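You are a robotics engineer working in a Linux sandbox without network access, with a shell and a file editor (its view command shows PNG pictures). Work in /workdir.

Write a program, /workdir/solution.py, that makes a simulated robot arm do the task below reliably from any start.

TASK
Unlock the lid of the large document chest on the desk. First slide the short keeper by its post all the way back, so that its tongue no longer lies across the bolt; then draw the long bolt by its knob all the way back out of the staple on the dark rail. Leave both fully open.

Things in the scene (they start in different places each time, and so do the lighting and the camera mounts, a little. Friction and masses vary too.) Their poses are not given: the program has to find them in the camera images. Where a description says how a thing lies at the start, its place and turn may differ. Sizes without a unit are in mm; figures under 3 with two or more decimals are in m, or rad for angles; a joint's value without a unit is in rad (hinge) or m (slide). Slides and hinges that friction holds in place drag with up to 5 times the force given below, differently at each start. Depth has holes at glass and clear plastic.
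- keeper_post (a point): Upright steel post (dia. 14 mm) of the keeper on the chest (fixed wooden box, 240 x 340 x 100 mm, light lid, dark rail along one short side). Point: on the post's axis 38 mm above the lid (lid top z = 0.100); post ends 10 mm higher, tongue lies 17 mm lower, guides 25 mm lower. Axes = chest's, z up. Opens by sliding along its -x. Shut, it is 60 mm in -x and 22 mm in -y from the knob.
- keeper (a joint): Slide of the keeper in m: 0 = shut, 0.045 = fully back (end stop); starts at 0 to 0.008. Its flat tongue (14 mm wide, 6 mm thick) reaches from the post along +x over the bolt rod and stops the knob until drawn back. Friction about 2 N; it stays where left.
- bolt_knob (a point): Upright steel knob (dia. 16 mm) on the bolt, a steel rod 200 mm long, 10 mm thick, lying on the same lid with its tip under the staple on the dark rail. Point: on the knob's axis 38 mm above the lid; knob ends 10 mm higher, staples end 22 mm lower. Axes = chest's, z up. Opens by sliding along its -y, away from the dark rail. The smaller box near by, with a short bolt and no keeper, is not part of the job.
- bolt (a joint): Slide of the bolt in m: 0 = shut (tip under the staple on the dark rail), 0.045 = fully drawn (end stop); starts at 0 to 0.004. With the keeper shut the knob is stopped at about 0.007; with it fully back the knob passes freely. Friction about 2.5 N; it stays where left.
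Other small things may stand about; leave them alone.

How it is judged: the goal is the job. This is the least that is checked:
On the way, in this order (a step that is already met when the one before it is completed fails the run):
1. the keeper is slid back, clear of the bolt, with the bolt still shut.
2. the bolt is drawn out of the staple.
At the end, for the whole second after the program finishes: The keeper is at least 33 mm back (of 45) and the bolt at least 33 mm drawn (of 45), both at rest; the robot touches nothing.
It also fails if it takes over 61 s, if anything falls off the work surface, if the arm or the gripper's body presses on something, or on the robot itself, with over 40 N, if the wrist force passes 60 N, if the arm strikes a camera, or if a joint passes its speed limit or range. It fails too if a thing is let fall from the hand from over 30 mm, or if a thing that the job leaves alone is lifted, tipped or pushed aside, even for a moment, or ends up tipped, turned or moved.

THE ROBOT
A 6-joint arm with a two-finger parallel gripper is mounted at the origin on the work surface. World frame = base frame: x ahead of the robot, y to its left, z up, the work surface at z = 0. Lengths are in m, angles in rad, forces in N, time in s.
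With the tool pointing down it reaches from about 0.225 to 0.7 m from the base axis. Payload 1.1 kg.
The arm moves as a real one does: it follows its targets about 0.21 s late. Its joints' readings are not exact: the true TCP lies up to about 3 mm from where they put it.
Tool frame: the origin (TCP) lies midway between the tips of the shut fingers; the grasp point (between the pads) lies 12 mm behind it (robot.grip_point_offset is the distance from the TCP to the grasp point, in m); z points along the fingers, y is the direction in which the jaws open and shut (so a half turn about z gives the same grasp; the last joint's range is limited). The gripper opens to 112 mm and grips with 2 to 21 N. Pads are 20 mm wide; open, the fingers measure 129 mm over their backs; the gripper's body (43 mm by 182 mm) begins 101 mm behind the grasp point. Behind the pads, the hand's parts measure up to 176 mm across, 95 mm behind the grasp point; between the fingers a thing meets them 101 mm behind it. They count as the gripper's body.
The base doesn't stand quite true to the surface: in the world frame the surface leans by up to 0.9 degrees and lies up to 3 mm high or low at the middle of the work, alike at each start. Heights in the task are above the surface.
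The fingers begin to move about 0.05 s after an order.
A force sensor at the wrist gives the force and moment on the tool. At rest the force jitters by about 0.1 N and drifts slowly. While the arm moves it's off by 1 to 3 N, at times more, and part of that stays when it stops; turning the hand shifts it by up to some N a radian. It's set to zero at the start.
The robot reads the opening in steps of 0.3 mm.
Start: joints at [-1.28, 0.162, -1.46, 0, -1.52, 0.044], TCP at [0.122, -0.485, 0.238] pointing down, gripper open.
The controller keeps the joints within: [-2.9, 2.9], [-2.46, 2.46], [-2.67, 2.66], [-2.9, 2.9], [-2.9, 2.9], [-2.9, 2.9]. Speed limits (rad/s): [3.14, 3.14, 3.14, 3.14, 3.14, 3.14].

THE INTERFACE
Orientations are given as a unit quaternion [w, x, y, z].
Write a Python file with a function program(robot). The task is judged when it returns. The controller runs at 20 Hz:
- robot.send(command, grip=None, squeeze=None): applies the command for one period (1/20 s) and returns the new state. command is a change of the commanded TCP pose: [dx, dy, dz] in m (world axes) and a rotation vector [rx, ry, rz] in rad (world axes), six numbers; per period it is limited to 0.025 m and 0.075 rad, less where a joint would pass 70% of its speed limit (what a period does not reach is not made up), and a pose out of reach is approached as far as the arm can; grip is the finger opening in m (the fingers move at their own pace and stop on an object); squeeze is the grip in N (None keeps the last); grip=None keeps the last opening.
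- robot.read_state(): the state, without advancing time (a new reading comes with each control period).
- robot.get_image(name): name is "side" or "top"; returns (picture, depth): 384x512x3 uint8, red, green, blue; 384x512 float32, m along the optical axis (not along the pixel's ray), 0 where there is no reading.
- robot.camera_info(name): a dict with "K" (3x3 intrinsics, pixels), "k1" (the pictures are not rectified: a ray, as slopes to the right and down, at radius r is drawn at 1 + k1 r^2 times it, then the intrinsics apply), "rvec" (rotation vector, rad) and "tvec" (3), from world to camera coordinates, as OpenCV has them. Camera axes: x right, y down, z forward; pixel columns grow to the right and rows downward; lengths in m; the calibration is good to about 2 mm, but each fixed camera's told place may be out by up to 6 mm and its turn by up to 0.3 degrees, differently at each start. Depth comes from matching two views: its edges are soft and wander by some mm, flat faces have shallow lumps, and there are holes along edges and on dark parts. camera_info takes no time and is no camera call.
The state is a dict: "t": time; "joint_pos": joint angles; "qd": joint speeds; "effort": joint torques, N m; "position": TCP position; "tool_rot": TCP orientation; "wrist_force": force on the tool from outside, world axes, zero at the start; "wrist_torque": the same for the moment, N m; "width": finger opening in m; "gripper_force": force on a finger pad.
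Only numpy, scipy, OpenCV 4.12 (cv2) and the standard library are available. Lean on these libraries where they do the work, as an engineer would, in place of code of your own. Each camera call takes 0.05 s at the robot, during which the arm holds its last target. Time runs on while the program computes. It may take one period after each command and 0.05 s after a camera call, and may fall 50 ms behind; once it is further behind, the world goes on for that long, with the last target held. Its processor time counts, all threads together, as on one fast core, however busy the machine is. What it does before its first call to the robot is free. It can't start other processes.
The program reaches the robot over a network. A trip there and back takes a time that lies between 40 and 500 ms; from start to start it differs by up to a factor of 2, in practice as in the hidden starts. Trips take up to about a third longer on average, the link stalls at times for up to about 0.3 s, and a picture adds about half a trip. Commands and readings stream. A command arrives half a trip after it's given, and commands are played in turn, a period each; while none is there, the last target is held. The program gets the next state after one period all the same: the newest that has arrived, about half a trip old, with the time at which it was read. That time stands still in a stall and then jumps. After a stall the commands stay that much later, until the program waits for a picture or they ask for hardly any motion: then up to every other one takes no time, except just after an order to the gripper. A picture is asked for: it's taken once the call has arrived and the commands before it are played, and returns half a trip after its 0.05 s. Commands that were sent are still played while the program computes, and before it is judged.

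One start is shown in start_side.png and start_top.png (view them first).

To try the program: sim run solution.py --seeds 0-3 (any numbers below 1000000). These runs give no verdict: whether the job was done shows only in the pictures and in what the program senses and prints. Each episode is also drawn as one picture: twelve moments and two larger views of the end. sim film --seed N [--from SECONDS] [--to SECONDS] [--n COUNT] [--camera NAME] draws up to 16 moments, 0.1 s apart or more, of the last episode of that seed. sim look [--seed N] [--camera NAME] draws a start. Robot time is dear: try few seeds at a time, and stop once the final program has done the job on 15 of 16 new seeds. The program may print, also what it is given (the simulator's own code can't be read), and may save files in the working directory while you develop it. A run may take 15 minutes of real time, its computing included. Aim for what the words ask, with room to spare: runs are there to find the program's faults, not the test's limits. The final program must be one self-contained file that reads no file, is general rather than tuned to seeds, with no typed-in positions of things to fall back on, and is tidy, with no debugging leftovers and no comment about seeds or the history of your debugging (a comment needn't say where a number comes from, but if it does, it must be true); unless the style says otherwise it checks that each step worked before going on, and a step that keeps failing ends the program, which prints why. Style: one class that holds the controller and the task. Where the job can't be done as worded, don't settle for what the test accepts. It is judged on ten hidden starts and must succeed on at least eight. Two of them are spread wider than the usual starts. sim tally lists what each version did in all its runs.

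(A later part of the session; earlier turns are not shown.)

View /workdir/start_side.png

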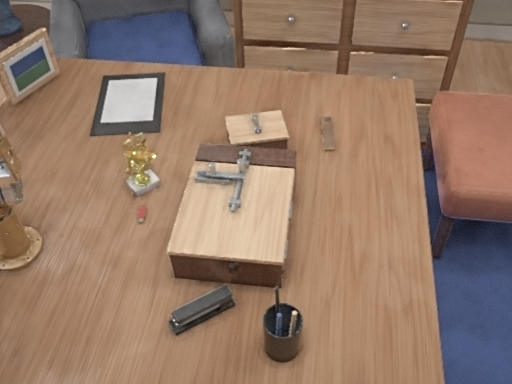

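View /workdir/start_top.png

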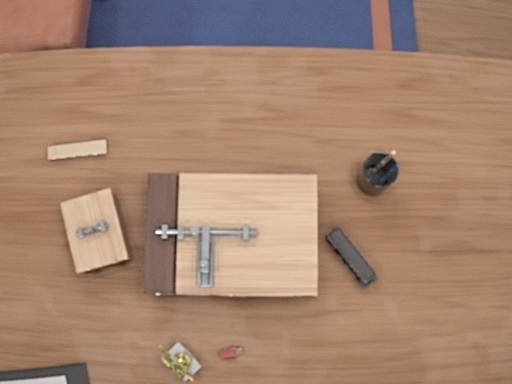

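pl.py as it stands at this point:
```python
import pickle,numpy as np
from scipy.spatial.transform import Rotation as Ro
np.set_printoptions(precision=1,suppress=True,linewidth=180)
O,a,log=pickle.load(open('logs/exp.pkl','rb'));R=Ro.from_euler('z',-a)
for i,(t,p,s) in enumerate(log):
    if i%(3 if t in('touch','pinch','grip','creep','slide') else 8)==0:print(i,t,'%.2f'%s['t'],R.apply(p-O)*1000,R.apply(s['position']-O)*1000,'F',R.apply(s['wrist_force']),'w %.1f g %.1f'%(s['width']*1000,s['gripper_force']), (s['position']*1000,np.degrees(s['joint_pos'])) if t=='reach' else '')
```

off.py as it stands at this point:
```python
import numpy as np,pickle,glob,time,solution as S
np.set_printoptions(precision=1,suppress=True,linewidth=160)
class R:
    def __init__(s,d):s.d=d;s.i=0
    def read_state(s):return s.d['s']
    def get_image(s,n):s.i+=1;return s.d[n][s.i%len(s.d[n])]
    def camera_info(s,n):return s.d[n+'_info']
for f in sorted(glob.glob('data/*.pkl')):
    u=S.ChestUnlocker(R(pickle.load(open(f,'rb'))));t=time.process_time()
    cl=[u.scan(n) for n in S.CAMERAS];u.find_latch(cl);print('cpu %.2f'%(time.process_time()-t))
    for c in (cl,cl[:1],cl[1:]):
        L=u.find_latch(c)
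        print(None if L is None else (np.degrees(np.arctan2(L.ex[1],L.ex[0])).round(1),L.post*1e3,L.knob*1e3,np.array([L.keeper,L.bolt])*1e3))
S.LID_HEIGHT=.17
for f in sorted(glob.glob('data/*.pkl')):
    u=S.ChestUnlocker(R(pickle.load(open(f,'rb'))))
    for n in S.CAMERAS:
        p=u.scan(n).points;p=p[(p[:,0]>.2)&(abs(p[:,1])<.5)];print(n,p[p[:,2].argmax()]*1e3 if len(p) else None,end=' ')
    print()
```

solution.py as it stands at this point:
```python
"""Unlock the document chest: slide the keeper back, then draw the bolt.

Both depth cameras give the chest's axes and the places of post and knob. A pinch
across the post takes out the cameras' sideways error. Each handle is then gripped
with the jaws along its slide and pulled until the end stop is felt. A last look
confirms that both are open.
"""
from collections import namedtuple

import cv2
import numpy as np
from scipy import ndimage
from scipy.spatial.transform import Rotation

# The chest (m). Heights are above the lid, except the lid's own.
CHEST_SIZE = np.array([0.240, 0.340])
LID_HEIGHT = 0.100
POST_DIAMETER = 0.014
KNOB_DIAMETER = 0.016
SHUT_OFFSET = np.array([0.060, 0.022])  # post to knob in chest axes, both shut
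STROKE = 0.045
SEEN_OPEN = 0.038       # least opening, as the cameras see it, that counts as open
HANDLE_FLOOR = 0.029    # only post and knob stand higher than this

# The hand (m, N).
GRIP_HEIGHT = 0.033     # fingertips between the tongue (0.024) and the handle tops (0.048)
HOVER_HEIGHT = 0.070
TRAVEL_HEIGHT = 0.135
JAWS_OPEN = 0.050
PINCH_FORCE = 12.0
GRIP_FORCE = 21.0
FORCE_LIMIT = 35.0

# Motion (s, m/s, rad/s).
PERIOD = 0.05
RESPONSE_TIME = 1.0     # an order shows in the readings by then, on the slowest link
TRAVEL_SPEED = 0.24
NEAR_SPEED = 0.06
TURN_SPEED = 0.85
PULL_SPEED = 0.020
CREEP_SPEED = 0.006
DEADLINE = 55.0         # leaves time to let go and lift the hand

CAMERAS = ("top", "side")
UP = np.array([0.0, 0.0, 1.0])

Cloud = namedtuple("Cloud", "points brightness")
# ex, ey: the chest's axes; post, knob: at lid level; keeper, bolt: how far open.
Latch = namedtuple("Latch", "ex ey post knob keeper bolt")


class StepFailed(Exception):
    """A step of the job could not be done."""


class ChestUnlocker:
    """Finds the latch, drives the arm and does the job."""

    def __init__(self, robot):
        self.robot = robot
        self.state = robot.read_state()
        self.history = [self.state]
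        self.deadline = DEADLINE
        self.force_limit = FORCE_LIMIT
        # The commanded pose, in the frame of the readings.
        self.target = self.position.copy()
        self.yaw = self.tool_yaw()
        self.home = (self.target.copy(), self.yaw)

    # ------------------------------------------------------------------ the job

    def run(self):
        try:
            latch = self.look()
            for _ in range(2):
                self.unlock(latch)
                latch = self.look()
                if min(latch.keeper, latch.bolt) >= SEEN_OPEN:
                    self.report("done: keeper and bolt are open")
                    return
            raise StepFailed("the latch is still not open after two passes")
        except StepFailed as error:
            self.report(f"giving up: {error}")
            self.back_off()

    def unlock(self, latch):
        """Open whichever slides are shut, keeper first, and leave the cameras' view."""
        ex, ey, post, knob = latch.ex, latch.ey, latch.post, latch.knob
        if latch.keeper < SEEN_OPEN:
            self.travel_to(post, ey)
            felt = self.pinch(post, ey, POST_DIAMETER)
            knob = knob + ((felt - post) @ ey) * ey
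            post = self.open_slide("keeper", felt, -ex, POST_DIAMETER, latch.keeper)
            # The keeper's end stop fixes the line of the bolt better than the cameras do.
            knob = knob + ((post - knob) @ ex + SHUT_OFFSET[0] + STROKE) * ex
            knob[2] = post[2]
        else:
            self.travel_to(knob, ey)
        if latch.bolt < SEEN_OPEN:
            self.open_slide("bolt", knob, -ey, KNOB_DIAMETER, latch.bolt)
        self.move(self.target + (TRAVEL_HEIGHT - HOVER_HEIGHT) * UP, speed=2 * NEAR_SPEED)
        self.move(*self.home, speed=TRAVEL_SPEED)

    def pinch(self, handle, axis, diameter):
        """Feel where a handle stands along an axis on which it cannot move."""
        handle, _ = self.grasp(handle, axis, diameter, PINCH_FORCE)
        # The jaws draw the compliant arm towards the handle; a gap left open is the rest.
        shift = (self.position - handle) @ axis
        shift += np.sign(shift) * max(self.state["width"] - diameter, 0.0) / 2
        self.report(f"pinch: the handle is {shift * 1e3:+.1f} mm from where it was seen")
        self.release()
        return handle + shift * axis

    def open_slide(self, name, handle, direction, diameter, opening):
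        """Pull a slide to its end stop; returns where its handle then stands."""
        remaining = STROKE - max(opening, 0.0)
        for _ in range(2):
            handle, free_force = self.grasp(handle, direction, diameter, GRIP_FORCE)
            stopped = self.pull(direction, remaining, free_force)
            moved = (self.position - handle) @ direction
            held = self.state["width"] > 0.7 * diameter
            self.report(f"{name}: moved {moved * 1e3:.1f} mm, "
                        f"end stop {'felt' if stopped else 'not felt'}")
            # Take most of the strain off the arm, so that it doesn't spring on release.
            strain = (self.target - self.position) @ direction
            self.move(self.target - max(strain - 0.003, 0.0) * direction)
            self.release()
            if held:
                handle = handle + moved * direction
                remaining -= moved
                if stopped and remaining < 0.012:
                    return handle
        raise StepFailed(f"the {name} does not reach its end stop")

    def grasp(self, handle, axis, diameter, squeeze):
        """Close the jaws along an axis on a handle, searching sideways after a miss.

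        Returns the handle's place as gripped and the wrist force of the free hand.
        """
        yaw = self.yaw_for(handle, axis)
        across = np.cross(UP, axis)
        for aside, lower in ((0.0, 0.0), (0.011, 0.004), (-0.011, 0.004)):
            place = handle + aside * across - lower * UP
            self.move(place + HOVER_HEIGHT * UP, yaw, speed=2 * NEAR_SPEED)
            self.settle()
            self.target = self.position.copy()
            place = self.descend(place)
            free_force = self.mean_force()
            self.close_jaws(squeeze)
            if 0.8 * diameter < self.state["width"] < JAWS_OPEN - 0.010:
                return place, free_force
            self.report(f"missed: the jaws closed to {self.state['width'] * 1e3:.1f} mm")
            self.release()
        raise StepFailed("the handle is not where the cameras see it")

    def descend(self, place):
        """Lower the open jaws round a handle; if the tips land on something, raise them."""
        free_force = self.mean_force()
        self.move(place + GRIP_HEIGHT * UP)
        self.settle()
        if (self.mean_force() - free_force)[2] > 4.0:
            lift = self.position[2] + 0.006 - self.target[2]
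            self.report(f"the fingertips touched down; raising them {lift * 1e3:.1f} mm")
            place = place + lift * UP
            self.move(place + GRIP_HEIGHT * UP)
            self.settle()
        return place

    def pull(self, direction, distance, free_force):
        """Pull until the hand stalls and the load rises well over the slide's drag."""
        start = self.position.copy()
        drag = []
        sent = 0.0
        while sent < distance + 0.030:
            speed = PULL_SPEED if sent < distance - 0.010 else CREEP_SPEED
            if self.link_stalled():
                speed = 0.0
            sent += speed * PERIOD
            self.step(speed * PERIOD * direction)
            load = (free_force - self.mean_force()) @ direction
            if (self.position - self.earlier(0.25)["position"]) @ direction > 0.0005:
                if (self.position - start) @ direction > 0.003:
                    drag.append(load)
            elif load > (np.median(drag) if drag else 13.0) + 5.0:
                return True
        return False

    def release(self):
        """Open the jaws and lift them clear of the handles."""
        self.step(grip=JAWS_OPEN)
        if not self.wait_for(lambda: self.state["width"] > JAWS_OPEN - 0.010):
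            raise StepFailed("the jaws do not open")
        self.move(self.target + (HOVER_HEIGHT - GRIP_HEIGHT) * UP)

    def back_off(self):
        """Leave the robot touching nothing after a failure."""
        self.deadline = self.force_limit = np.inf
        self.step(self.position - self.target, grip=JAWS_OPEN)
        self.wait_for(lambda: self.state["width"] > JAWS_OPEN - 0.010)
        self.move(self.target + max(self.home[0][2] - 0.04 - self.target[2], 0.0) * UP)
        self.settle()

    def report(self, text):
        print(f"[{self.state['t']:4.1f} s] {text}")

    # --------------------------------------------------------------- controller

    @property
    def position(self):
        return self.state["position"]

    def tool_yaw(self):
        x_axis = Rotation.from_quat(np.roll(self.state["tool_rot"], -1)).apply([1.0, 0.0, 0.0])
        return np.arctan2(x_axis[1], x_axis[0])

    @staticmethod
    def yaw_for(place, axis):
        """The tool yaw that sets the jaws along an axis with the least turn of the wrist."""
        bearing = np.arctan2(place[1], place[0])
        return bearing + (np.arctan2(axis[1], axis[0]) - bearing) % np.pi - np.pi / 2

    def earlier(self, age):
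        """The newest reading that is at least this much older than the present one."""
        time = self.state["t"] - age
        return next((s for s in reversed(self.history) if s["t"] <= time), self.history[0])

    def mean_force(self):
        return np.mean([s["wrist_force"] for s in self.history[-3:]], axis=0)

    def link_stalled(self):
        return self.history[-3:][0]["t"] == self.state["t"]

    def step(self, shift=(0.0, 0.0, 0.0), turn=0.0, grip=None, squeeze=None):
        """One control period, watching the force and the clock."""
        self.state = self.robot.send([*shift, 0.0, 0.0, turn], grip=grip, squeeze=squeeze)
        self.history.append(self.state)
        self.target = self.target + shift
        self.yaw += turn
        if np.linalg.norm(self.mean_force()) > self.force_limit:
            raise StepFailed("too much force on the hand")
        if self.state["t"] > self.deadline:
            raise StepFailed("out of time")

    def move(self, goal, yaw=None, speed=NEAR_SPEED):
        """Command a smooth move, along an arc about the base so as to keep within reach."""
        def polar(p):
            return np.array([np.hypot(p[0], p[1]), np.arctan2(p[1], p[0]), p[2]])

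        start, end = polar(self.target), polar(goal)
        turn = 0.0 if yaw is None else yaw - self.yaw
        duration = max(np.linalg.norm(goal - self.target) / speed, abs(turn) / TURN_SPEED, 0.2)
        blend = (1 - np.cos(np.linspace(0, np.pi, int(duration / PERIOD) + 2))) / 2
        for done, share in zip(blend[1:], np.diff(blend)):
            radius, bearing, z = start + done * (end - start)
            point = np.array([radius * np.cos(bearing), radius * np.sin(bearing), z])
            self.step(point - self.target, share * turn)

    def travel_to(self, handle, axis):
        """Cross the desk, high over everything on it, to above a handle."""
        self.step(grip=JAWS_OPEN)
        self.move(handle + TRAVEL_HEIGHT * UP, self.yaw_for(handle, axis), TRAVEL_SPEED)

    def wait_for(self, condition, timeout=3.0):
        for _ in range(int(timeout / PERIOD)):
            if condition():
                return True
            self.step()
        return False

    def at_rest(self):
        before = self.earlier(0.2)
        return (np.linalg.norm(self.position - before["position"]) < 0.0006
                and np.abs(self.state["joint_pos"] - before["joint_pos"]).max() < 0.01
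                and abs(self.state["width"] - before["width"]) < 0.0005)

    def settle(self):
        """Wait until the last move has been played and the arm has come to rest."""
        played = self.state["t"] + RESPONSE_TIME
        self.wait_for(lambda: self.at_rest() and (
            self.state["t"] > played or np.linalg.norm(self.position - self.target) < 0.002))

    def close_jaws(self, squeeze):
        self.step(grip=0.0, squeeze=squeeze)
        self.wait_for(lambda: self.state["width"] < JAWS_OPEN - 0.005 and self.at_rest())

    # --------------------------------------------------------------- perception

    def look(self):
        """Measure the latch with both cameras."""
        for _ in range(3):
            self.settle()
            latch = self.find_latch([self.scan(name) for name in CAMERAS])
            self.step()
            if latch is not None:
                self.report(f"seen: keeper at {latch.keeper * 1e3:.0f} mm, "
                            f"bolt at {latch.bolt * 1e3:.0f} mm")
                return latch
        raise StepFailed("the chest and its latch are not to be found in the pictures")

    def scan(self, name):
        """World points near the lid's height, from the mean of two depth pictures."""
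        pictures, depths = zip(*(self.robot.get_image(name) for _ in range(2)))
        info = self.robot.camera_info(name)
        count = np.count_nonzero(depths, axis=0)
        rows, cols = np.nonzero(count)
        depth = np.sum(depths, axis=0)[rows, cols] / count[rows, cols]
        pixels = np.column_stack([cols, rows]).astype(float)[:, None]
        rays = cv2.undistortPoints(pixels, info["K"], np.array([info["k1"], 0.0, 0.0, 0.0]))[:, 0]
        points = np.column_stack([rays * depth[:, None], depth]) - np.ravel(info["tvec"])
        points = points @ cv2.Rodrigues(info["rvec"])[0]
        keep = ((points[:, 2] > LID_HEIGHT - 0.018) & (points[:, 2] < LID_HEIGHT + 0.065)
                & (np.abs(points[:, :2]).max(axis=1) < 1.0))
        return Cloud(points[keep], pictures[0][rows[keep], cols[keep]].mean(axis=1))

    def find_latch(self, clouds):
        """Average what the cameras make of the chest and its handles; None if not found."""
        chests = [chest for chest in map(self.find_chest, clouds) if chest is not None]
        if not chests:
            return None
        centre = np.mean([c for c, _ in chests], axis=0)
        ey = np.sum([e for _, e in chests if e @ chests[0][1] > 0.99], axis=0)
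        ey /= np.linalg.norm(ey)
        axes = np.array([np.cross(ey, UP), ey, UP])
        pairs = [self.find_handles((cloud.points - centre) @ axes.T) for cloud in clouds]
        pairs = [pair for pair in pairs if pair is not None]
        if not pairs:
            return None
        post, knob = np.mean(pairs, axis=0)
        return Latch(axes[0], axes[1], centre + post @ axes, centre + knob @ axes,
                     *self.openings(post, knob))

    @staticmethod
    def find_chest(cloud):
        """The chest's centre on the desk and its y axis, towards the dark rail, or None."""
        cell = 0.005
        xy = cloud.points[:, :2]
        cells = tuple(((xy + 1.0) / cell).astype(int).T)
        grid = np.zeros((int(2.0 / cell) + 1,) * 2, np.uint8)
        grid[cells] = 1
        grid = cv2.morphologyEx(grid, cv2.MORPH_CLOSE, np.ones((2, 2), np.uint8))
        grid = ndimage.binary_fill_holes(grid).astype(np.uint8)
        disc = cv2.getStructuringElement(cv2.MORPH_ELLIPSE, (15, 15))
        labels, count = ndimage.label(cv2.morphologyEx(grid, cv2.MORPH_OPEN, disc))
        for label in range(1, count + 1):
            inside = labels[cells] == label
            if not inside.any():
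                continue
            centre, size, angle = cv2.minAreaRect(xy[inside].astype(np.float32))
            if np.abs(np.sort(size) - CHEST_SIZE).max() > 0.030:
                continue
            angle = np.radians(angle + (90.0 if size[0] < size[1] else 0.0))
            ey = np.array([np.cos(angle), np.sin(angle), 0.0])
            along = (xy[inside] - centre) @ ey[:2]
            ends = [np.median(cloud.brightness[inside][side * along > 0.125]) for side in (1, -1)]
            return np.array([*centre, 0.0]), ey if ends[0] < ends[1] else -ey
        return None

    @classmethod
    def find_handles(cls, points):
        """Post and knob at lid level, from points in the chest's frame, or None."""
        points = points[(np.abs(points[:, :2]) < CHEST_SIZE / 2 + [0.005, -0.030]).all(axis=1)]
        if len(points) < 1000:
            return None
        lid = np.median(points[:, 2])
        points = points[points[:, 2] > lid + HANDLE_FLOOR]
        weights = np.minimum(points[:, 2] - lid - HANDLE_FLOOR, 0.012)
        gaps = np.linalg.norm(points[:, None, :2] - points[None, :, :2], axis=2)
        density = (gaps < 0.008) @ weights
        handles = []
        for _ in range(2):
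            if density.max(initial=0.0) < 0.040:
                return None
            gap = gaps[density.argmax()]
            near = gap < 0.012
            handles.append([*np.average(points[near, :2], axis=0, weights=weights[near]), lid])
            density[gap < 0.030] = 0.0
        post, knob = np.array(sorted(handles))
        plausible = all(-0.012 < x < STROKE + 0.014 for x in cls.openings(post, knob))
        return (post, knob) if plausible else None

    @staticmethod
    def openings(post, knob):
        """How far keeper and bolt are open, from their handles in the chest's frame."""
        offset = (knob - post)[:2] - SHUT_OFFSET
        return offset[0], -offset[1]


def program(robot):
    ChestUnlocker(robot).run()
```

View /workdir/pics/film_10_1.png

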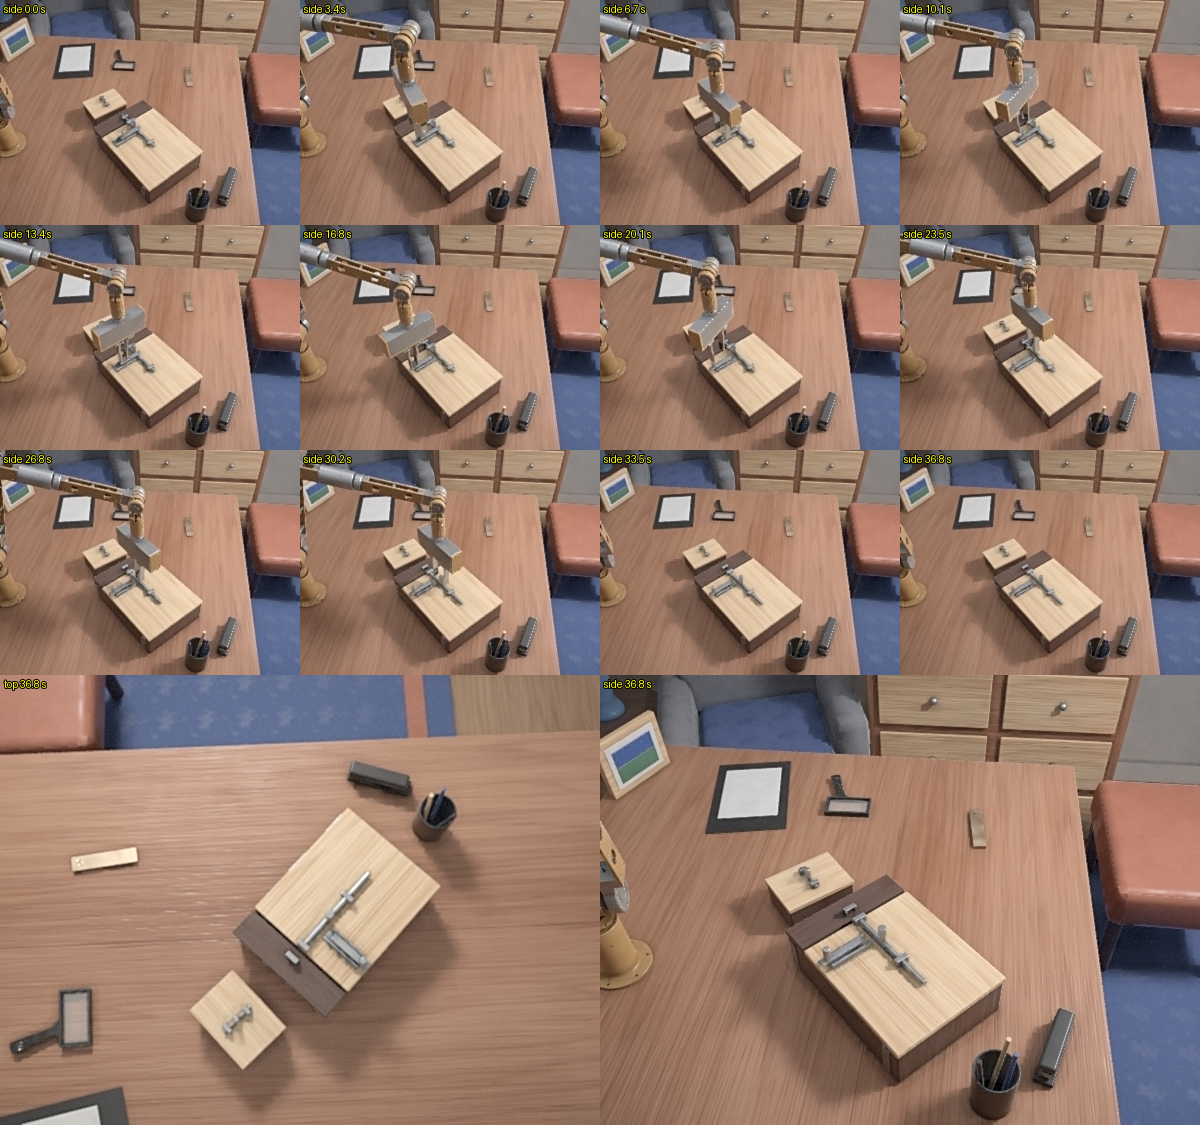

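```bash
cd /workdir; python - <<'E'
s=open('solution.py').read()
s=s.replace("remaining < 0.012:","remaining < SIGHT_ERROR:")
s=s.replace("HANDLE_FLOOR =","SIGHT_ERROR = 0.016     # how far a handle may be from where the cameras put it\nHANDLE_FLOOR =",1)
open('solution.py','w').write(s)
for name,err in(('a',(.008,.010,-.012)),('b',(-.020,-.004,.006))):
    open(f'inj_{name}.py','w').write(s+f'''
import pickle
class T(ChestUnlocker):
    n=0
    def look(self):
        L=super().look();self.n+=1
        if self.n>1:return L
        self.L=L;e={err};d=e[0]*L.ex+e[1]*L.ey+e[2]*UP
        return L._replace(post=L.post+d,knob=L.knob+d)
def program(robot):
    u=T(robot);u.run();pickle.dump((tuple(u.L),u.history),open('/workdir/logs/{name}.pkl','wb'))
''')
E
sim run inj_a.py --seeds 5; sim run inj_b.py --seeds 4
cat > pl2.py <<'E'
import pickle,numpy as np,cv2,sys
out=[]
for n in sys.argv[1:]:
    L,h=pickle.load(open(f'logs/{n}.pkl','rb'));A=np.array([L[0],L[1],[0,0,1]]);t=np.array([s['t'] for s in h])
    P=(np.array([s['position'] for s in h])-L[2])@A.T*1e3;F=np.array([s['wrist_force'] for s in h])@A.T;w=np.array([s['width'] for s in h])*1e3
    for D,lo,hi,st in((np.c_[P,w],-60,90,10),(F,-25,25,5)):
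        im=np.full((400,1900,3),255,'u1');Y=lambda v:(400-(v-lo)/(hi-lo)*400)
        for g in range(lo,hi,st):cv2.line(im,(0,int(Y(g))),(1900,int(Y(g))),(220,)*3);cv2.putText(im,str(g),(0,int(Y(g))),0,.4,(0,0,0))
        for g in range(0,60,5):cv2.putText(im,str(g),(g*34,395),0,.4,(0,0,0))
        for k in range(D.shape[1]):cv2.polylines(im,[np.c_[t*34,Y(D[:,k])].astype('i')],0,[(0,0,255),(0,160,0),(255,0,0),(0,0,0)][k])
        out.append(im)
cv2.imwrite('pics/tr.png',np.vstack(out))
E
python pl2.py a b
```

View /workdir/pics/tr.png

```text
seed 5: ran (44.02 s)
  peaks (forces smoothed over 0.04 s; joint_speed as a share of its limit): {'wrist_N': 17.39, 'joint_speed': 0.42}
  printed:
    [ 1.5 s] seen: keeper at 4 mm, bolt at 5 mm
    [ 8.5 s] pinch: the handle is -10.2 mm from where it was seen
    [14.2 s] the fingertips touched down; raising them 9.2 mm
    [21.7 s] keeper: moved 46.4 mm, end stop felt
    [35.0 s] bolt: moved 40.2 mm, end stop felt
    [42.5 s] seen: keeper at 45 mm, bolt at 49 mm
    [42.5 s] done: keeper and bolt are open
seed 5 drawn, picture: /workdir/pics/film_11_5.png
1 run
seed 4: ran (22.56 s)
  peaks (forces smoothed over 0.04 s; joint_speed as a share of its limit): {'wrist_N': 5.16, 'joint_speed': 0.23}
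  printed:
    [ 1.1 s] seen: keeper at 9 mm, bolt at 3 mm
    [ 8.3 s] missed: the jaws closed to 0.5 mm
    [12.9 s] missed: the jaws closed to 0.5 mm
    [17.8 s] missed: the jaws closed to 0.5 mm
    [19.0 s] giving up: the handle is not where the cameras see it
seed 4 drawn, picture: /workdir/pics/film_12_4.png
1 run
```

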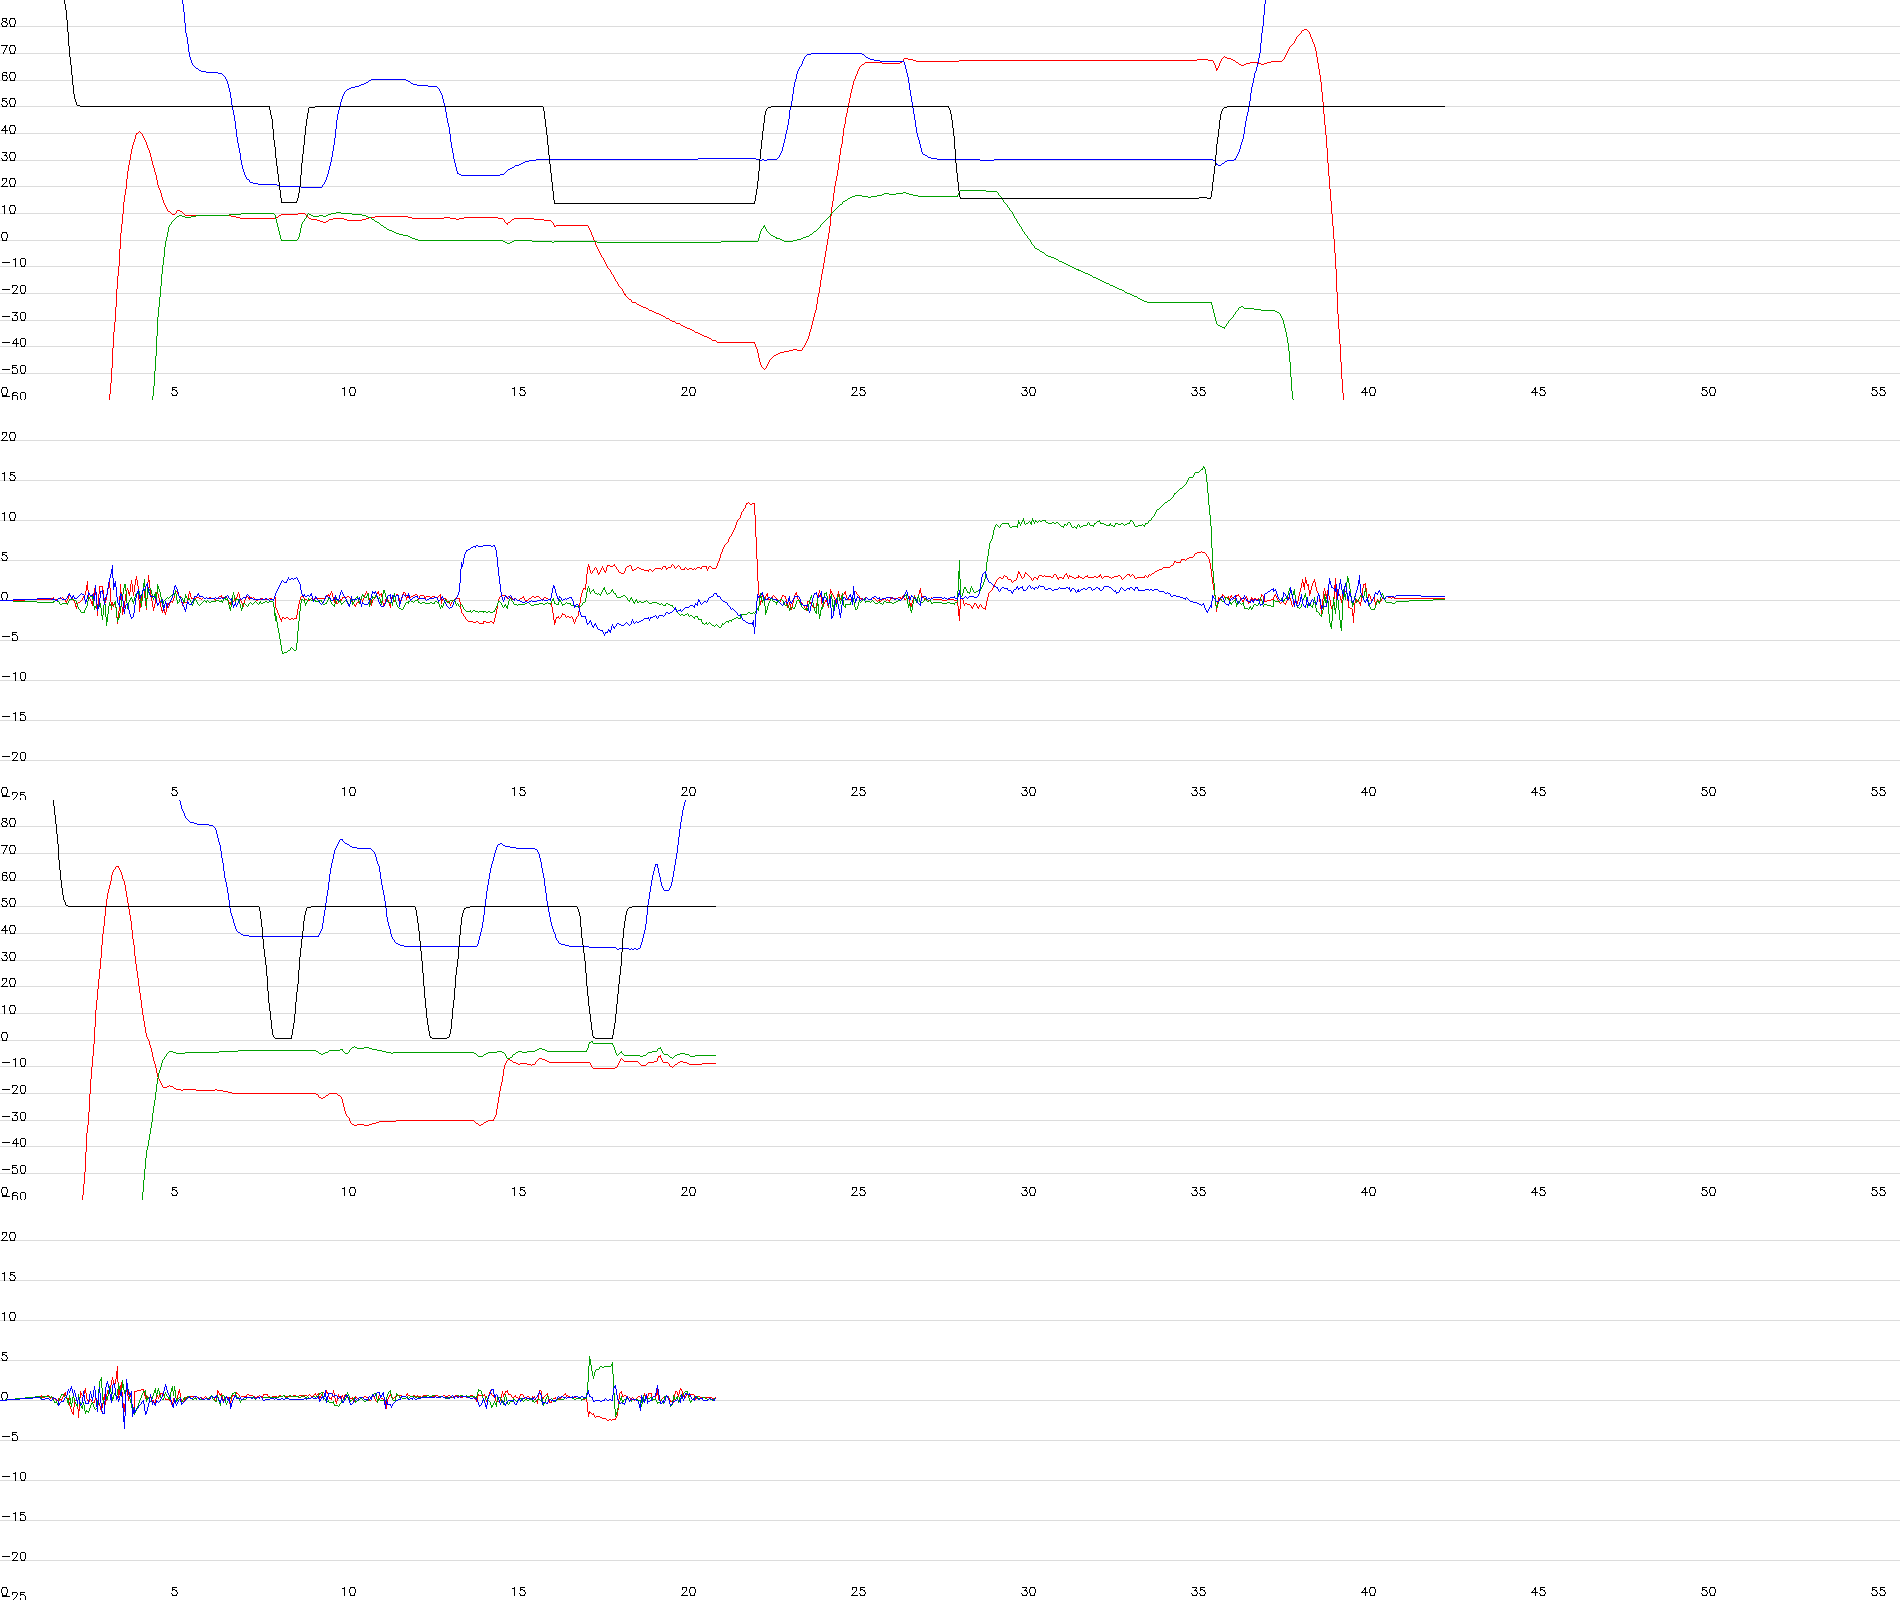

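```bash
cd /workdir; python - <<'E'
s=open('solution.py').read()
old=s[s.index("            # Take most of the strain"):s.index("            self.release()\n            if held")]
s=s.replace(old,"            self.relax(direction, free_force)\n")
s=s.replace('''    def release(self):''','''    def relax(self, direction, free_force):
        """Take most of the strain off the arm, so that it does not spring on release."""
        strain = (self.target - self.position) @ direction
        self.move(self.target - max(strain - 0.002, 0.0) * direction)
        self.wait_for(lambda: (free_force - self.mean_force()) @ direction < 7.0, timeout=0.8)

    def release(self):''')
old=s[s.index("        self.step(self.position - self.target, grip"):s.index("        self.settle()\n\n    def report")]
s=s.replace(old,"        self.step(grip=JAWS_OPEN)\n        self.move(np.array([*self.target[:2], self.home[0][2]]))\n")
s=s.replace("        disc = cv2.getStructuringElement(cv2.MORPH_ELLIPSE, (15, 15))","        # Opening with a wide disc strips off small things that stand against the chest.\n        disc = cv2.getStructuringElement(cv2.MORPH_ELLIPSE, (21, 21))")
open('solution.py','w').write(s)
E
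python off.py | head -24
python - <<'E'
import pickle,glob,numpy as np,solution as S,sys
sys.argv=['']
exec(open('off.py').read().split('for f in')[0])
S.LID_HEIGHT=.06
u=S.ChestUnlocker(R(pickle.load(open(sorted(glob.glob('data/*.pkl'))[1],'rb'))));p=u.scan('top').points
p=p[(p[:,1]>.17)&(p[:,1]<.32)&(abs(p[:,0]-.65)<.1)];print('small box',np.percentile(p[:,2],[25,50,75])*1e3)
E
sim run solution.py --seeds 100-103
```

```text
cpu 0.83
(np.float64(45.0), array([474.5,   2.2,  96. ]), array([504.4,  60.5,  96. ]), array([2.4, 1.9]))
(np.float64(45.2), array([472. ,   8.6,  95.9]), array([500.9,  66.6,  95.9]), array([1.6, 1.7]))
(np.float64(44.7), array([477. ,  -4.2,  96.1]), array([508. ,  54.4,  96.1]), array([3.2, 2.1]))
cpu 0.68
(np.float64(7.4), array([583.1,   1.3,  94.7]), array([646.4,  28.5,  94.7]), array([6.3, 3.2]))
(np.float64(7.5), array([585.3,  -1.1,  98. ]), array([645.4,  25.7,  98. ]), array([3.1, 3.3]))
(np.float64(7.3), array([580.8,   3.7,  91.4]), array([647.4,  31.3,  91.4]), array([9.5, 3.2]))
cpu 0.76
(np.float64(-12.2), array([584.3, -29.4,  95.7]), array([648.6, -25.1,  95.7]), array([1.9, 4.1]))
(np.float64(-12.5), array([588.6, -31.3,  98.3]), array([651.5, -28.4,  98.3]), array([0.7, 5.6]))
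(np.float64(-11.9), array([580. , -27.6,  93.1]), array([645.6, -21.7,  93.1]), array([3. , 2.7]))
cpu 0.99
(np.float64(-18.3), array([492.5, 124.6,  97.5]), array([560.3, 120.8,  97.5]), array([5.6, 4.3]))
(np.float64(-17.6), array([493.4, 121.8,  98. ]), array([563.3, 119.1,  98. ]), array([7.4, 3.4]))
(np.float64(-19.0), array([491.5, 127.4,  97. ]), array([557.2, 122.5,  97. ]), array([3.8, 5.3]))
cpu 0.63
(np.float64(-28.5), array([605.2,  77.7,  95.5]), array([675.3,  60.5,  95.5]), array([9.8, 3.7]))
(np.float64(-27.7), array([606.1,  79.4,  93.1]), array([676.5,  61.8,  93.1]), array([10.5,  4.9]))
(np.float64(-29.4), array([604.4,  76. ,  97.8]), array([674.2,  59.1,  97.8]), array([9.1, 2.6]))
cpu 0.58
(np.float64(-25.4), array([643.6,  18.9,  95.3]), array([708.3,   6.8,  95.3]), array([3.6, 5.2]))
(np.float64(-26.1), array([644.7,  17.2,  92.7]), array([709.6,   7.2,  92.7]), array([2.7, 2.4]))
(np.float64(-24.8), array([642.6,  20.6,  97.9]), array([706.9,   6.4,  97.9]), array([4.4, 7.9]))
small box [64.7 67.2 69.4]
seed 100: ran (42.96 s)
  peaks (forces smoothed over 0.04 s; joint_speed as a share of its limit): {'wrist_N': 16.81, 'joint_speed': 0.41}
  printed:
    [ 1.5 s] seen: keeper at 8 mm, bolt at 3 mm
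    [ 8.4 s] pinch: the handle is +4.3 mm from where it was seen
    [19.5 s] keeper: moved 35.0 mm, end stop felt
    [33.2 s] bolt: moved 42.8 mm, end stop felt
    [41.4 s] seen: keeper at 44 mm, bolt at 47 mm
    [41.4 s] done: keeper and bolt are open
seed 101: ran (38.48 s)
  peaks (forces smoothed over 0.04 s; joint_speed as a share of its limit): {'wrist_N': 15.53, 'joint_speed': 0.42}
  printed:
    [ 1.1 s] seen: keeper at 2 mm, bolt at -0 mm
    [ 7.5 s] pinch: the handle is +0.4 mm from where it was seen
    [17.3 s] keeper: moved 40.1 mm, end stop felt
    [30.0 s] bolt: moved 44.9 mm, end stop felt
    [37.0 s] seen: keeper at 45 mm, bolt at 46 mm
    [37.0 s] done: keeper and bolt are open
seed 102: ran (40.13 s)
  peaks (forces smoothed over 0.04 s; joint_speed as a share of its limit): {'wrist_N': 15.69, 'joint_speed': 0.42}
  printed:
    [ 0.9 s] seen: keeper at 2 mm, bolt at 2 mm
    [ 7.8 s] pinch: the handle is +0.0 mm from where it was seen
    [18.2 s] keeper: moved 42.8 mm, end stop felt
    [31.6 s] bolt: moved 43.9 mm, end stop felt
    [38.7 s] seen: keeper at 45 mm, bolt at 49 mm
    [38.7 s] done: keeper and bolt are open
seed 103: ran (39.18 s, 0.11 s of it while the program computed)
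  peaks (forces smoothed over 0.04 s; joint_speed as a share of its limit): {'wrist_N': 16.16, 'joint_speed': 0.41}
  printed:
    [ 1.5 s] seen: keeper at -1 mm, bolt at 6 mm
    [ 8.0 s] pinch: the handle is -10.3 mm from where it was seen
    [19.0 s] keeper: moved 41.4 mm, end stop felt
    [30.3 s] bolt: moved 39.8 mm, end stop felt
    [37.7 s] seen: keeper at 46 mm, bolt at 47 mm
    [37.7 s] done: keeper and bolt are open
seed 100 drawn, picture: /workdir/pics/film_16_100.png
seed 101 drawn, picture: /workdir/pics/film_16_101.png
seed 102 drawn, picture: /workdir/pics/film_16_102.png
seed 103 drawn, picture: /workdir/pics/film_16_103.png
4 run
```

```bash
cd /workdir; sim run solution.py --seeds 104-109; sim run solution.py --seeds 110-115; sim tally
```

```text
seed 104: ran (41.13 s)
  peaks (forces smoothed over 0.04 s; joint_speed as a share of its limit): {'wrist_N': 14.87, 'joint_speed': 0.42}
  printed:
    [ 1.4 s] seen: keeper at 5 mm, bolt at 4 mm
    [ 8.6 s] pinch: the handle is -3.7 mm from where it was seen
    [18.8 s] keeper: moved 34.3 mm, end stop felt
    [31.2 s] bolt: moved 42.5 mm, end stop felt
    [39.6 s] seen: keeper at 47 mm, bolt at 51 mm
    [39.6 s] done: keeper and bolt are open
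seed 105: ran (41.81 s)
  peaks (forces smoothed over 0.04 s; joint_speed as a share of its limit): {'wrist_N': 16.52, 'joint_speed': 0.41}
  printed:
    [ 1.2 s] seen: keeper at 5 mm, bolt at 3 mm
    [ 8.2 s] pinch: the handle is -4.1 mm from where it was seen
    [19.9 s] keeper: moved 43.9 mm, end stop felt
    [32.9 s] bolt: moved 41.8 mm, end stop felt
    [40.3 s] seen: keeper at 44 mm, bolt at 44 mm
    [40.3 s] done: keeper and bolt are open
seed 106: ran (39.27 s)
  peaks (forces smoothed over 0.04 s; joint_speed as a share of its limit): {'wrist_N': 15.75, 'joint_speed': 0.42}
  printed:
    [ 1.1 s] seen: keeper at 2 mm, bolt at 5 mm
    [ 7.2 s] pinch: the handle is +0.5 mm from where it was seen
    [17.6 s] keeper: moved 44.1 mm, end stop felt
    [31.1 s] bolt: moved 40.3 mm, end stop felt
    [37.8 s] seen: keeper at 44 mm, bolt at 45 mm
    [37.8 s] done: keeper and bolt are open
seed 107: ran (39.85 s, 0.05 s of it while the program computed)
  peaks (forces smoothed over 0.04 s; joint_speed as a share of its limit): {'wrist_N': 15.94, 'joint_speed': 0.41}
  printed:
    [ 1.3 s] seen: keeper at 11 mm, bolt at 4 mm
    [ 7.6 s] pinch: the handle is -5.0 mm from where it was seen
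    [18.6 s] keeper: moved 32.7 mm, end stop felt
    [31.4 s] bolt: moved 43.0 mm, end stop felt
    [38.4 s] seen: keeper at 44 mm, bolt at 45 mm
    [38.4 s] done: keeper and bolt are open
seed 108: ran (41.82 s)
  peaks (forces smoothed over 0.04 s; joint_speed as a share of its limit): {'wrist_N': 19.37, 'joint_speed': 0.42}
  printed:
    [ 1.2 s] seen: keeper at 4 mm, bolt at -1 mm
    [ 8.2 s] pinch: the handle is -2.6 mm from where it was seen
    [19.3 s] keeper: moved 40.2 mm, end stop felt
    [32.7 s] bolt: moved 45.5 mm, end stop felt
    [40.3 s] seen: keeper at 44 mm, bolt at 48 mm
    [40.3 s] done: keeper and bolt are open
seed 109: ran (42.99 s)
  peaks (forces smoothed over 0.04 s; joint_speed as a share of its limit): {'wrist_N': 13.67, 'joint_speed': 0.42}
  printed:
    [ 1.6 s] seen: keeper at -1 mm, bolt at 0 mm
    [ 9.2 s] pinch: the handle is +0.5 mm from where it was seen
    [19.9 s] keeper: moved 44.2 mm, end stop felt
    [32.6 s] bolt: moved 45.0 mm, end stop felt
    [41.3 s] seen: keeper at 42 mm, bolt at 45 mm
    [41.3 s] done: keeper and bolt are open
seed 104 drawn, picture: /workdir/pics/film_22_104.png
seed 105 drawn, picture: /workdir/pics/film_22_105.png
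seed 106 drawn, picture: /workdir/pics/film_22_106.png
seed 107 drawn, picture: /workdir/pics/film_22_107.png
seed 108 drawn, picture: /workdir/pics/film_22_108.png
seed 109 drawn, picture: /workdir/pics/film_22_109.png
6 run
seed 110: ran (41.32 s)
  peaks (forces smoothed over 0.04 s; joint_speed as a share of its limit): {'wrist_N': 18.88, 'joint_speed': 0.42}
  printed:
    [ 1.1 s] seen: keeper at 9 mm, bolt at 2 mm
    [ 7.9 s] pinch: the handle is -0.3 mm from where it was seen
    [17.7 s] keeper: moved 31.9 mm, end stop felt
    [32.5 s] bolt: moved 44.2 mm, end stop felt
    [39.9 s] seen: keeper at 44 mm, bolt at 49 mm
    [39.9 s] done: keeper and bolt are open
seed 111: ran (41.53 s)
  peaks (forces smoothed over 0.04 s; joint_speed as a share of its limit): {'wrist_N': 18.45, 'joint_speed': 0.42}
  printed:
    [ 1.0 s] seen: keeper at 2 mm, bolt at 7 mm
    [ 7.8 s] pinch: the handle is +3.1 mm from where it was seen
    [18.7 s] keeper: moved 42.5 mm, end stop felt
    [32.6 s] bolt: moved 38.5 mm, end stop felt
    [40.1 s] seen: keeper at 45 mm, bolt at 45 mm
    [40.1 s] done: keeper and bolt are open
seed 112: ran (41.16 s, 0.05 s of it while the program computed)
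  peaks (forces smoothed over 0.04 s; joint_speed as a share of its limit): {'wrist_N': 14.79, 'joint_speed': 0.42}
  printed:
    [ 1.5 s] seen: keeper at 2 mm, bolt at 1 mm
    [ 8.2 s] pinch: the handle is -1.6 mm from where it was seen
    [19.6 s] keeper: moved 38.4 mm, end stop felt
    [31.6 s] bolt: moved 45.3 mm, end stop felt
    [39.6 s] seen: keeper at 44 mm, bolt at 43 mm
    [39.6 s] done: keeper and bolt are open
seed 113: ran (38.4 s)
  peaks (forces smoothed over 0.04 s; joint_speed as a share of its limit): {'wrist_N': 17.97, 'joint_speed': 0.42}
  printed:
    [ 1.2 s] seen: keeper at 3 mm, bolt at 5 mm
    [ 7.2 s] pinch: the handle is -1.7 mm from where it was seen
    [18.6 s] keeper: moved 43.5 mm, end stop felt
    [30.5 s] bolt: moved 40.7 mm, end stop felt
    [36.9 s] seen: keeper at 46 mm, bolt at 45 mm
    [36.9 s] done: keeper and bolt are open
seed 114: ran (37.14 s)
  peaks (forces smoothed over 0.04 s; joint_speed as a share of its limit): {'wrist_N': 17.65, 'joint_speed': 0.42}
  printed:
    [ 1.0 s] seen: keeper at 4 mm, bolt at 3 mm
    [ 7.1 s] pinch: the handle is +0.2 mm from where it was seen
    [17.4 s] keeper: moved 36.6 mm, end stop felt
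    [28.6 s] bolt: moved 43.1 mm, end stop felt
    [35.7 s] seen: keeper at 43 mm, bolt at 47 mm
    [35.7 s] done: keeper and bolt are open
seed 115: ran (38.09 s)
  peaks (forces smoothed over 0.04 s; joint_speed as a share of its limit): {'wrist_N': 17.79, 'joint_speed': 0.42}
  printed:
    [ 1.0 s] seen: keeper at 5 mm, bolt at 4 mm
    [ 7.6 s] pinch: the handle is -1.0 mm from where it was seen
    [18.2 s] keeper: moved 38.4 mm, end stop felt
    [29.6 s] bolt: moved 42.2 mm, end stop felt
    [36.5 s] seen: keeper at 46 mm, bolt at 46 mm
    [36.5 s] done: keeper and bolt are open
seed 110 drawn, picture: /workdir/pics/film_28_110.png
seed 111 drawn, picture: /workdir/pics/film_28_111.png
seed 112 drawn, picture: /workdir/pics/film_28_112.png
seed 113 drawn, picture: /workdir/pics/film_28_113.png
seed 114 drawn, picture: /workdir/pics/film_28_114.png
seed 115 drawn, picture: /workdir/pics/film_28_115.png
6 run
version 1, cap.py: 6 runs, on seeds 0-5; peak wrist force 0 N, highest fall 0 mm, largest shift of a thing to be left alone 0 mm
version 2, exp.py: 1 runs, on seeds 0; peak wrist force 13 N, highest fall 0 mm, largest shift of a thing to be left alone 0 mm
version 3, solution.py: 3 runs, on seeds 1-3; peak wrist force 20 N, highest fall 0 mm, largest shift of a thing to be left alone 0 mm
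version 4, inj_a.py: 1 runs, on seeds 5; peak wrist force 17 N, highest fall 0 mm, largest shift of a thing to be left alone 0 mm
version 5, inj_b.py: 1 runs, on seeds 4; peak wrist force 5 N, highest fall 0 mm, largest shift of a thing to be left alone 0 mm
version 6, solution.py as it stands: 16 runs, on seeds 100-115; peak wrist force 19 N, highest fall 0 mm, largest shift of a thing to be left alone 0 mm
```

```bash
cd /workdir; python - <<'E'
import cv2,glob,numpy as np
ims=[cv2.imread(glob.glob(f'pics/film_*_{s}.png')[0])[675:,:600] for s in range(100,116)]
ims=[cv2.putText(np.ascontiguousarray(i[30:400,60:560]),str(100+k),(5,25),0,.8,(0,255,255),2) for k,i in enumerate(ims)]
cv2.imwrite('pics/ends.png',np.vstack([np.hstack(ims[i:i+4]) for i in range(0,16,4)]))
E
rm -f inj_a.py inj_b.py; grep -n "#" solution.py
```

View /workdir/pics/ends.png

```text
15:# The chest (m). Heights are above the lid, except the lid's own.
20:SHUT_OFFSET = np.array([0.060, 0.022])  # post to knob in chest axes, both shut
22:SEEN_OPEN = 0.038       # least opening, as the cameras see it, that counts as open
23:SIGHT_ERROR = 0.016     # how far a handle may be from where the cameras put it
24:HANDLE_FLOOR = 0.029    # only post and knob stand higher than this
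26:# The hand (m, N).
27:GRIP_HEIGHT = 0.033     # fingertips between the tongue (0.024) and the handle tops (0.048)
35:# Motion (s, m/s, rad/s).
37:RESPONSE_TIME = 1.0     # an order shows in the readings by then, on the slowest link
43:DEADLINE = 55.0         # leaves time to let go and lift the hand
49:# ex, ey: the chest's axes; post, knob: at lid level; keeper, bolt: how far open.
66:        # The commanded pose, in the frame of the readings.
71:    # ------------------------------------------------------------------ the job
95:            # The keeper's end stop fixes the line of the bolt better than the cameras do.
108:        # The jaws draw the compliant arm towards the handle; a gap left open is the rest.
210:    # --------------------------------------------------------------- controller
290:    # --------------------------------------------------------------- perception
346:        # Opening with a wide disc strips off small things that stand against the chest.
```

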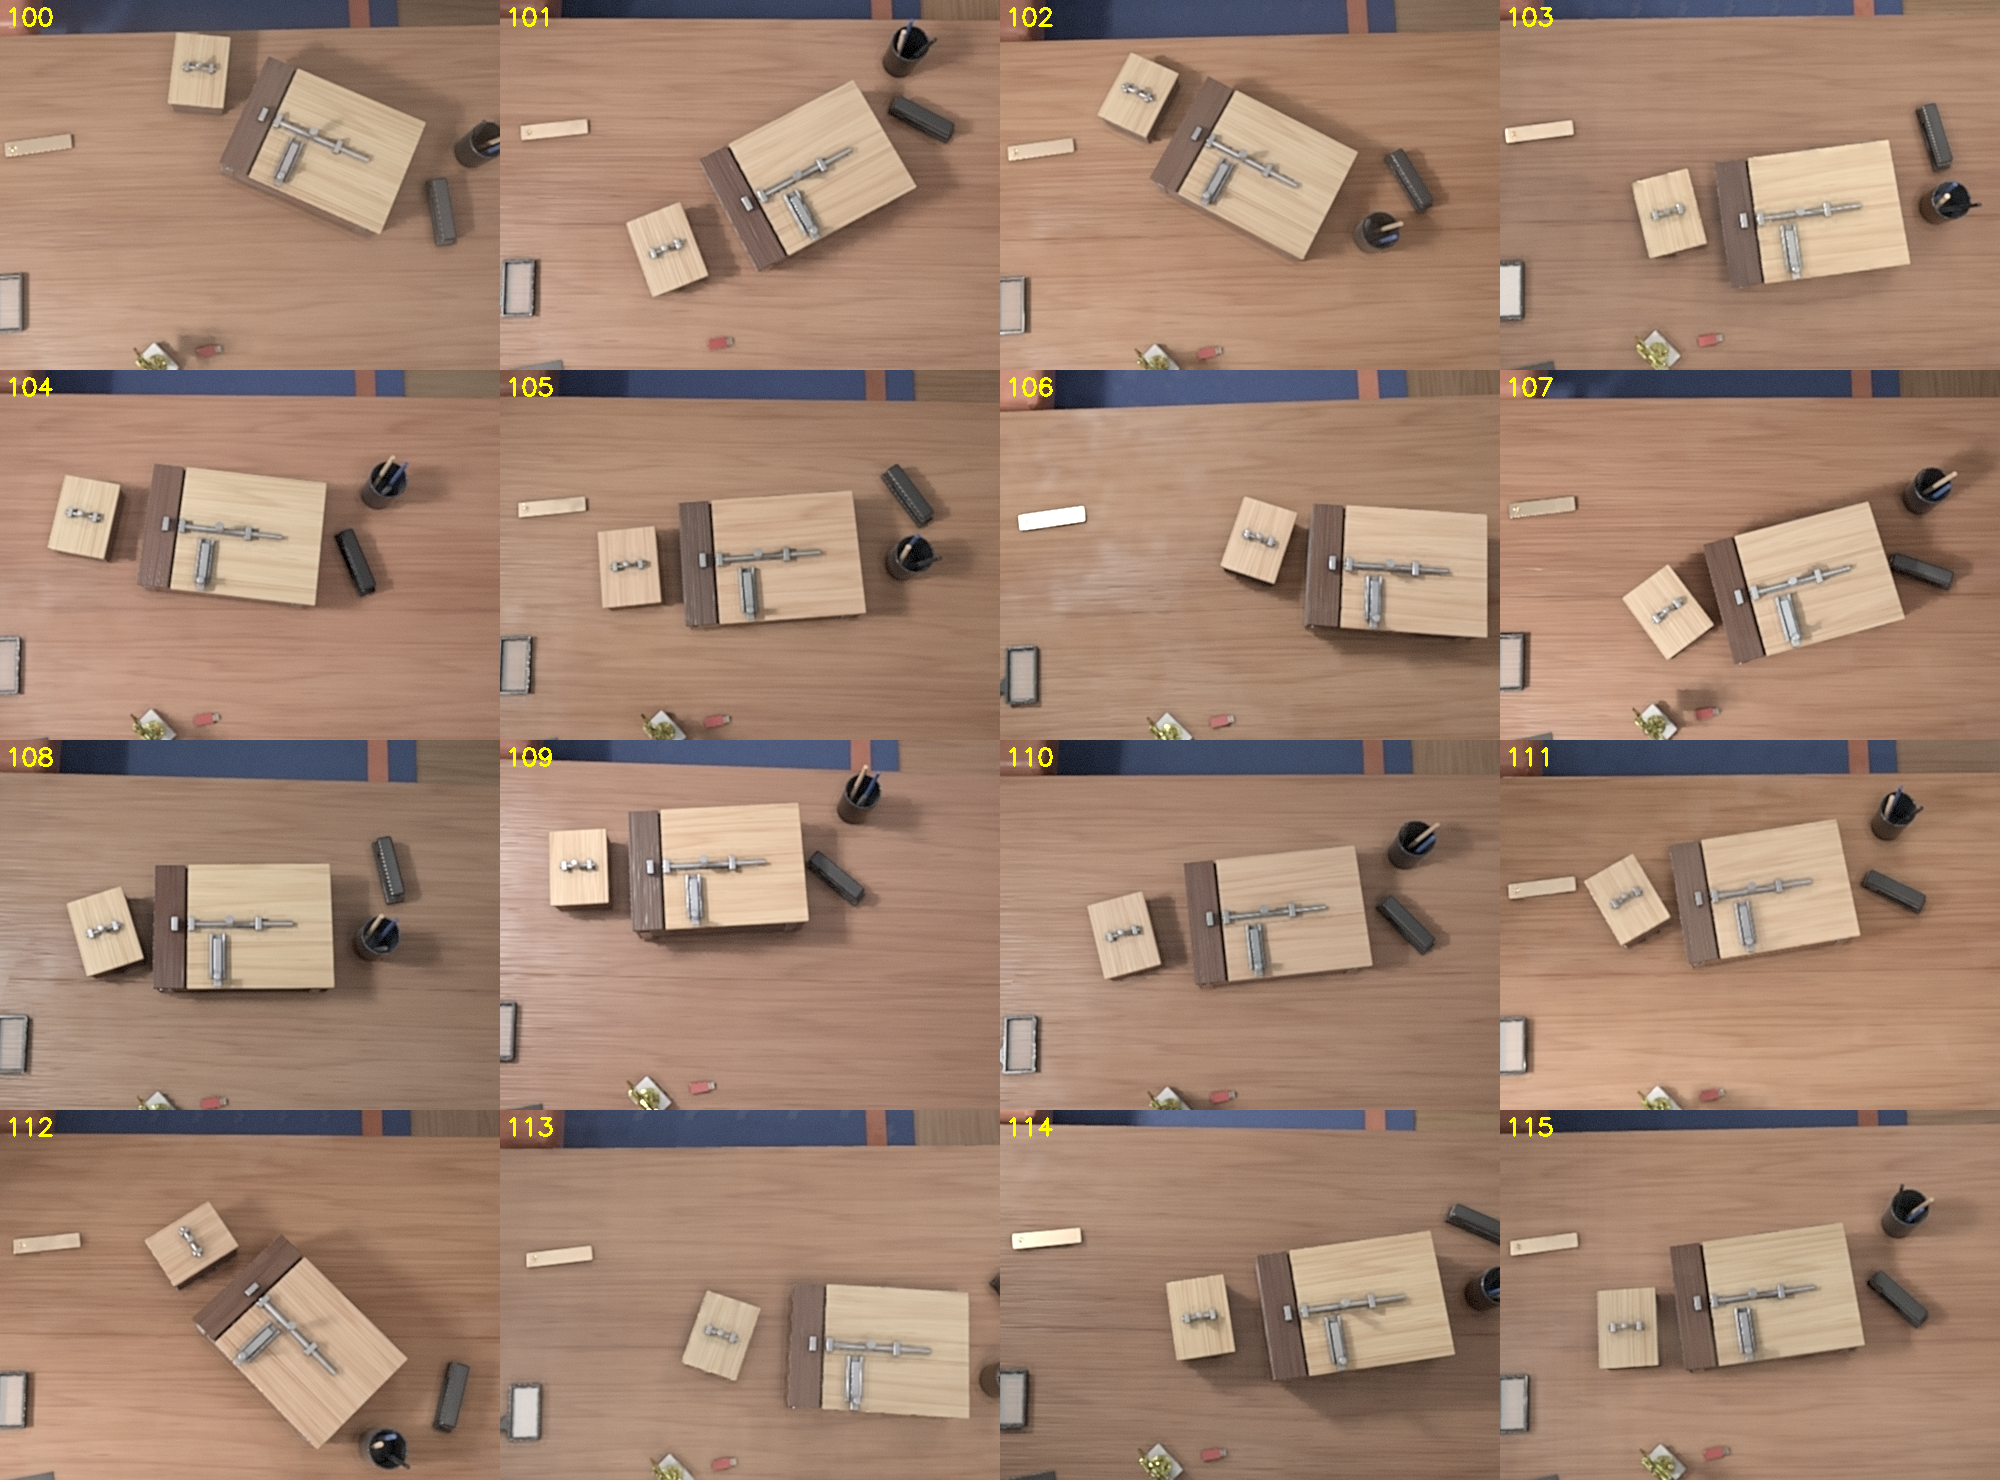

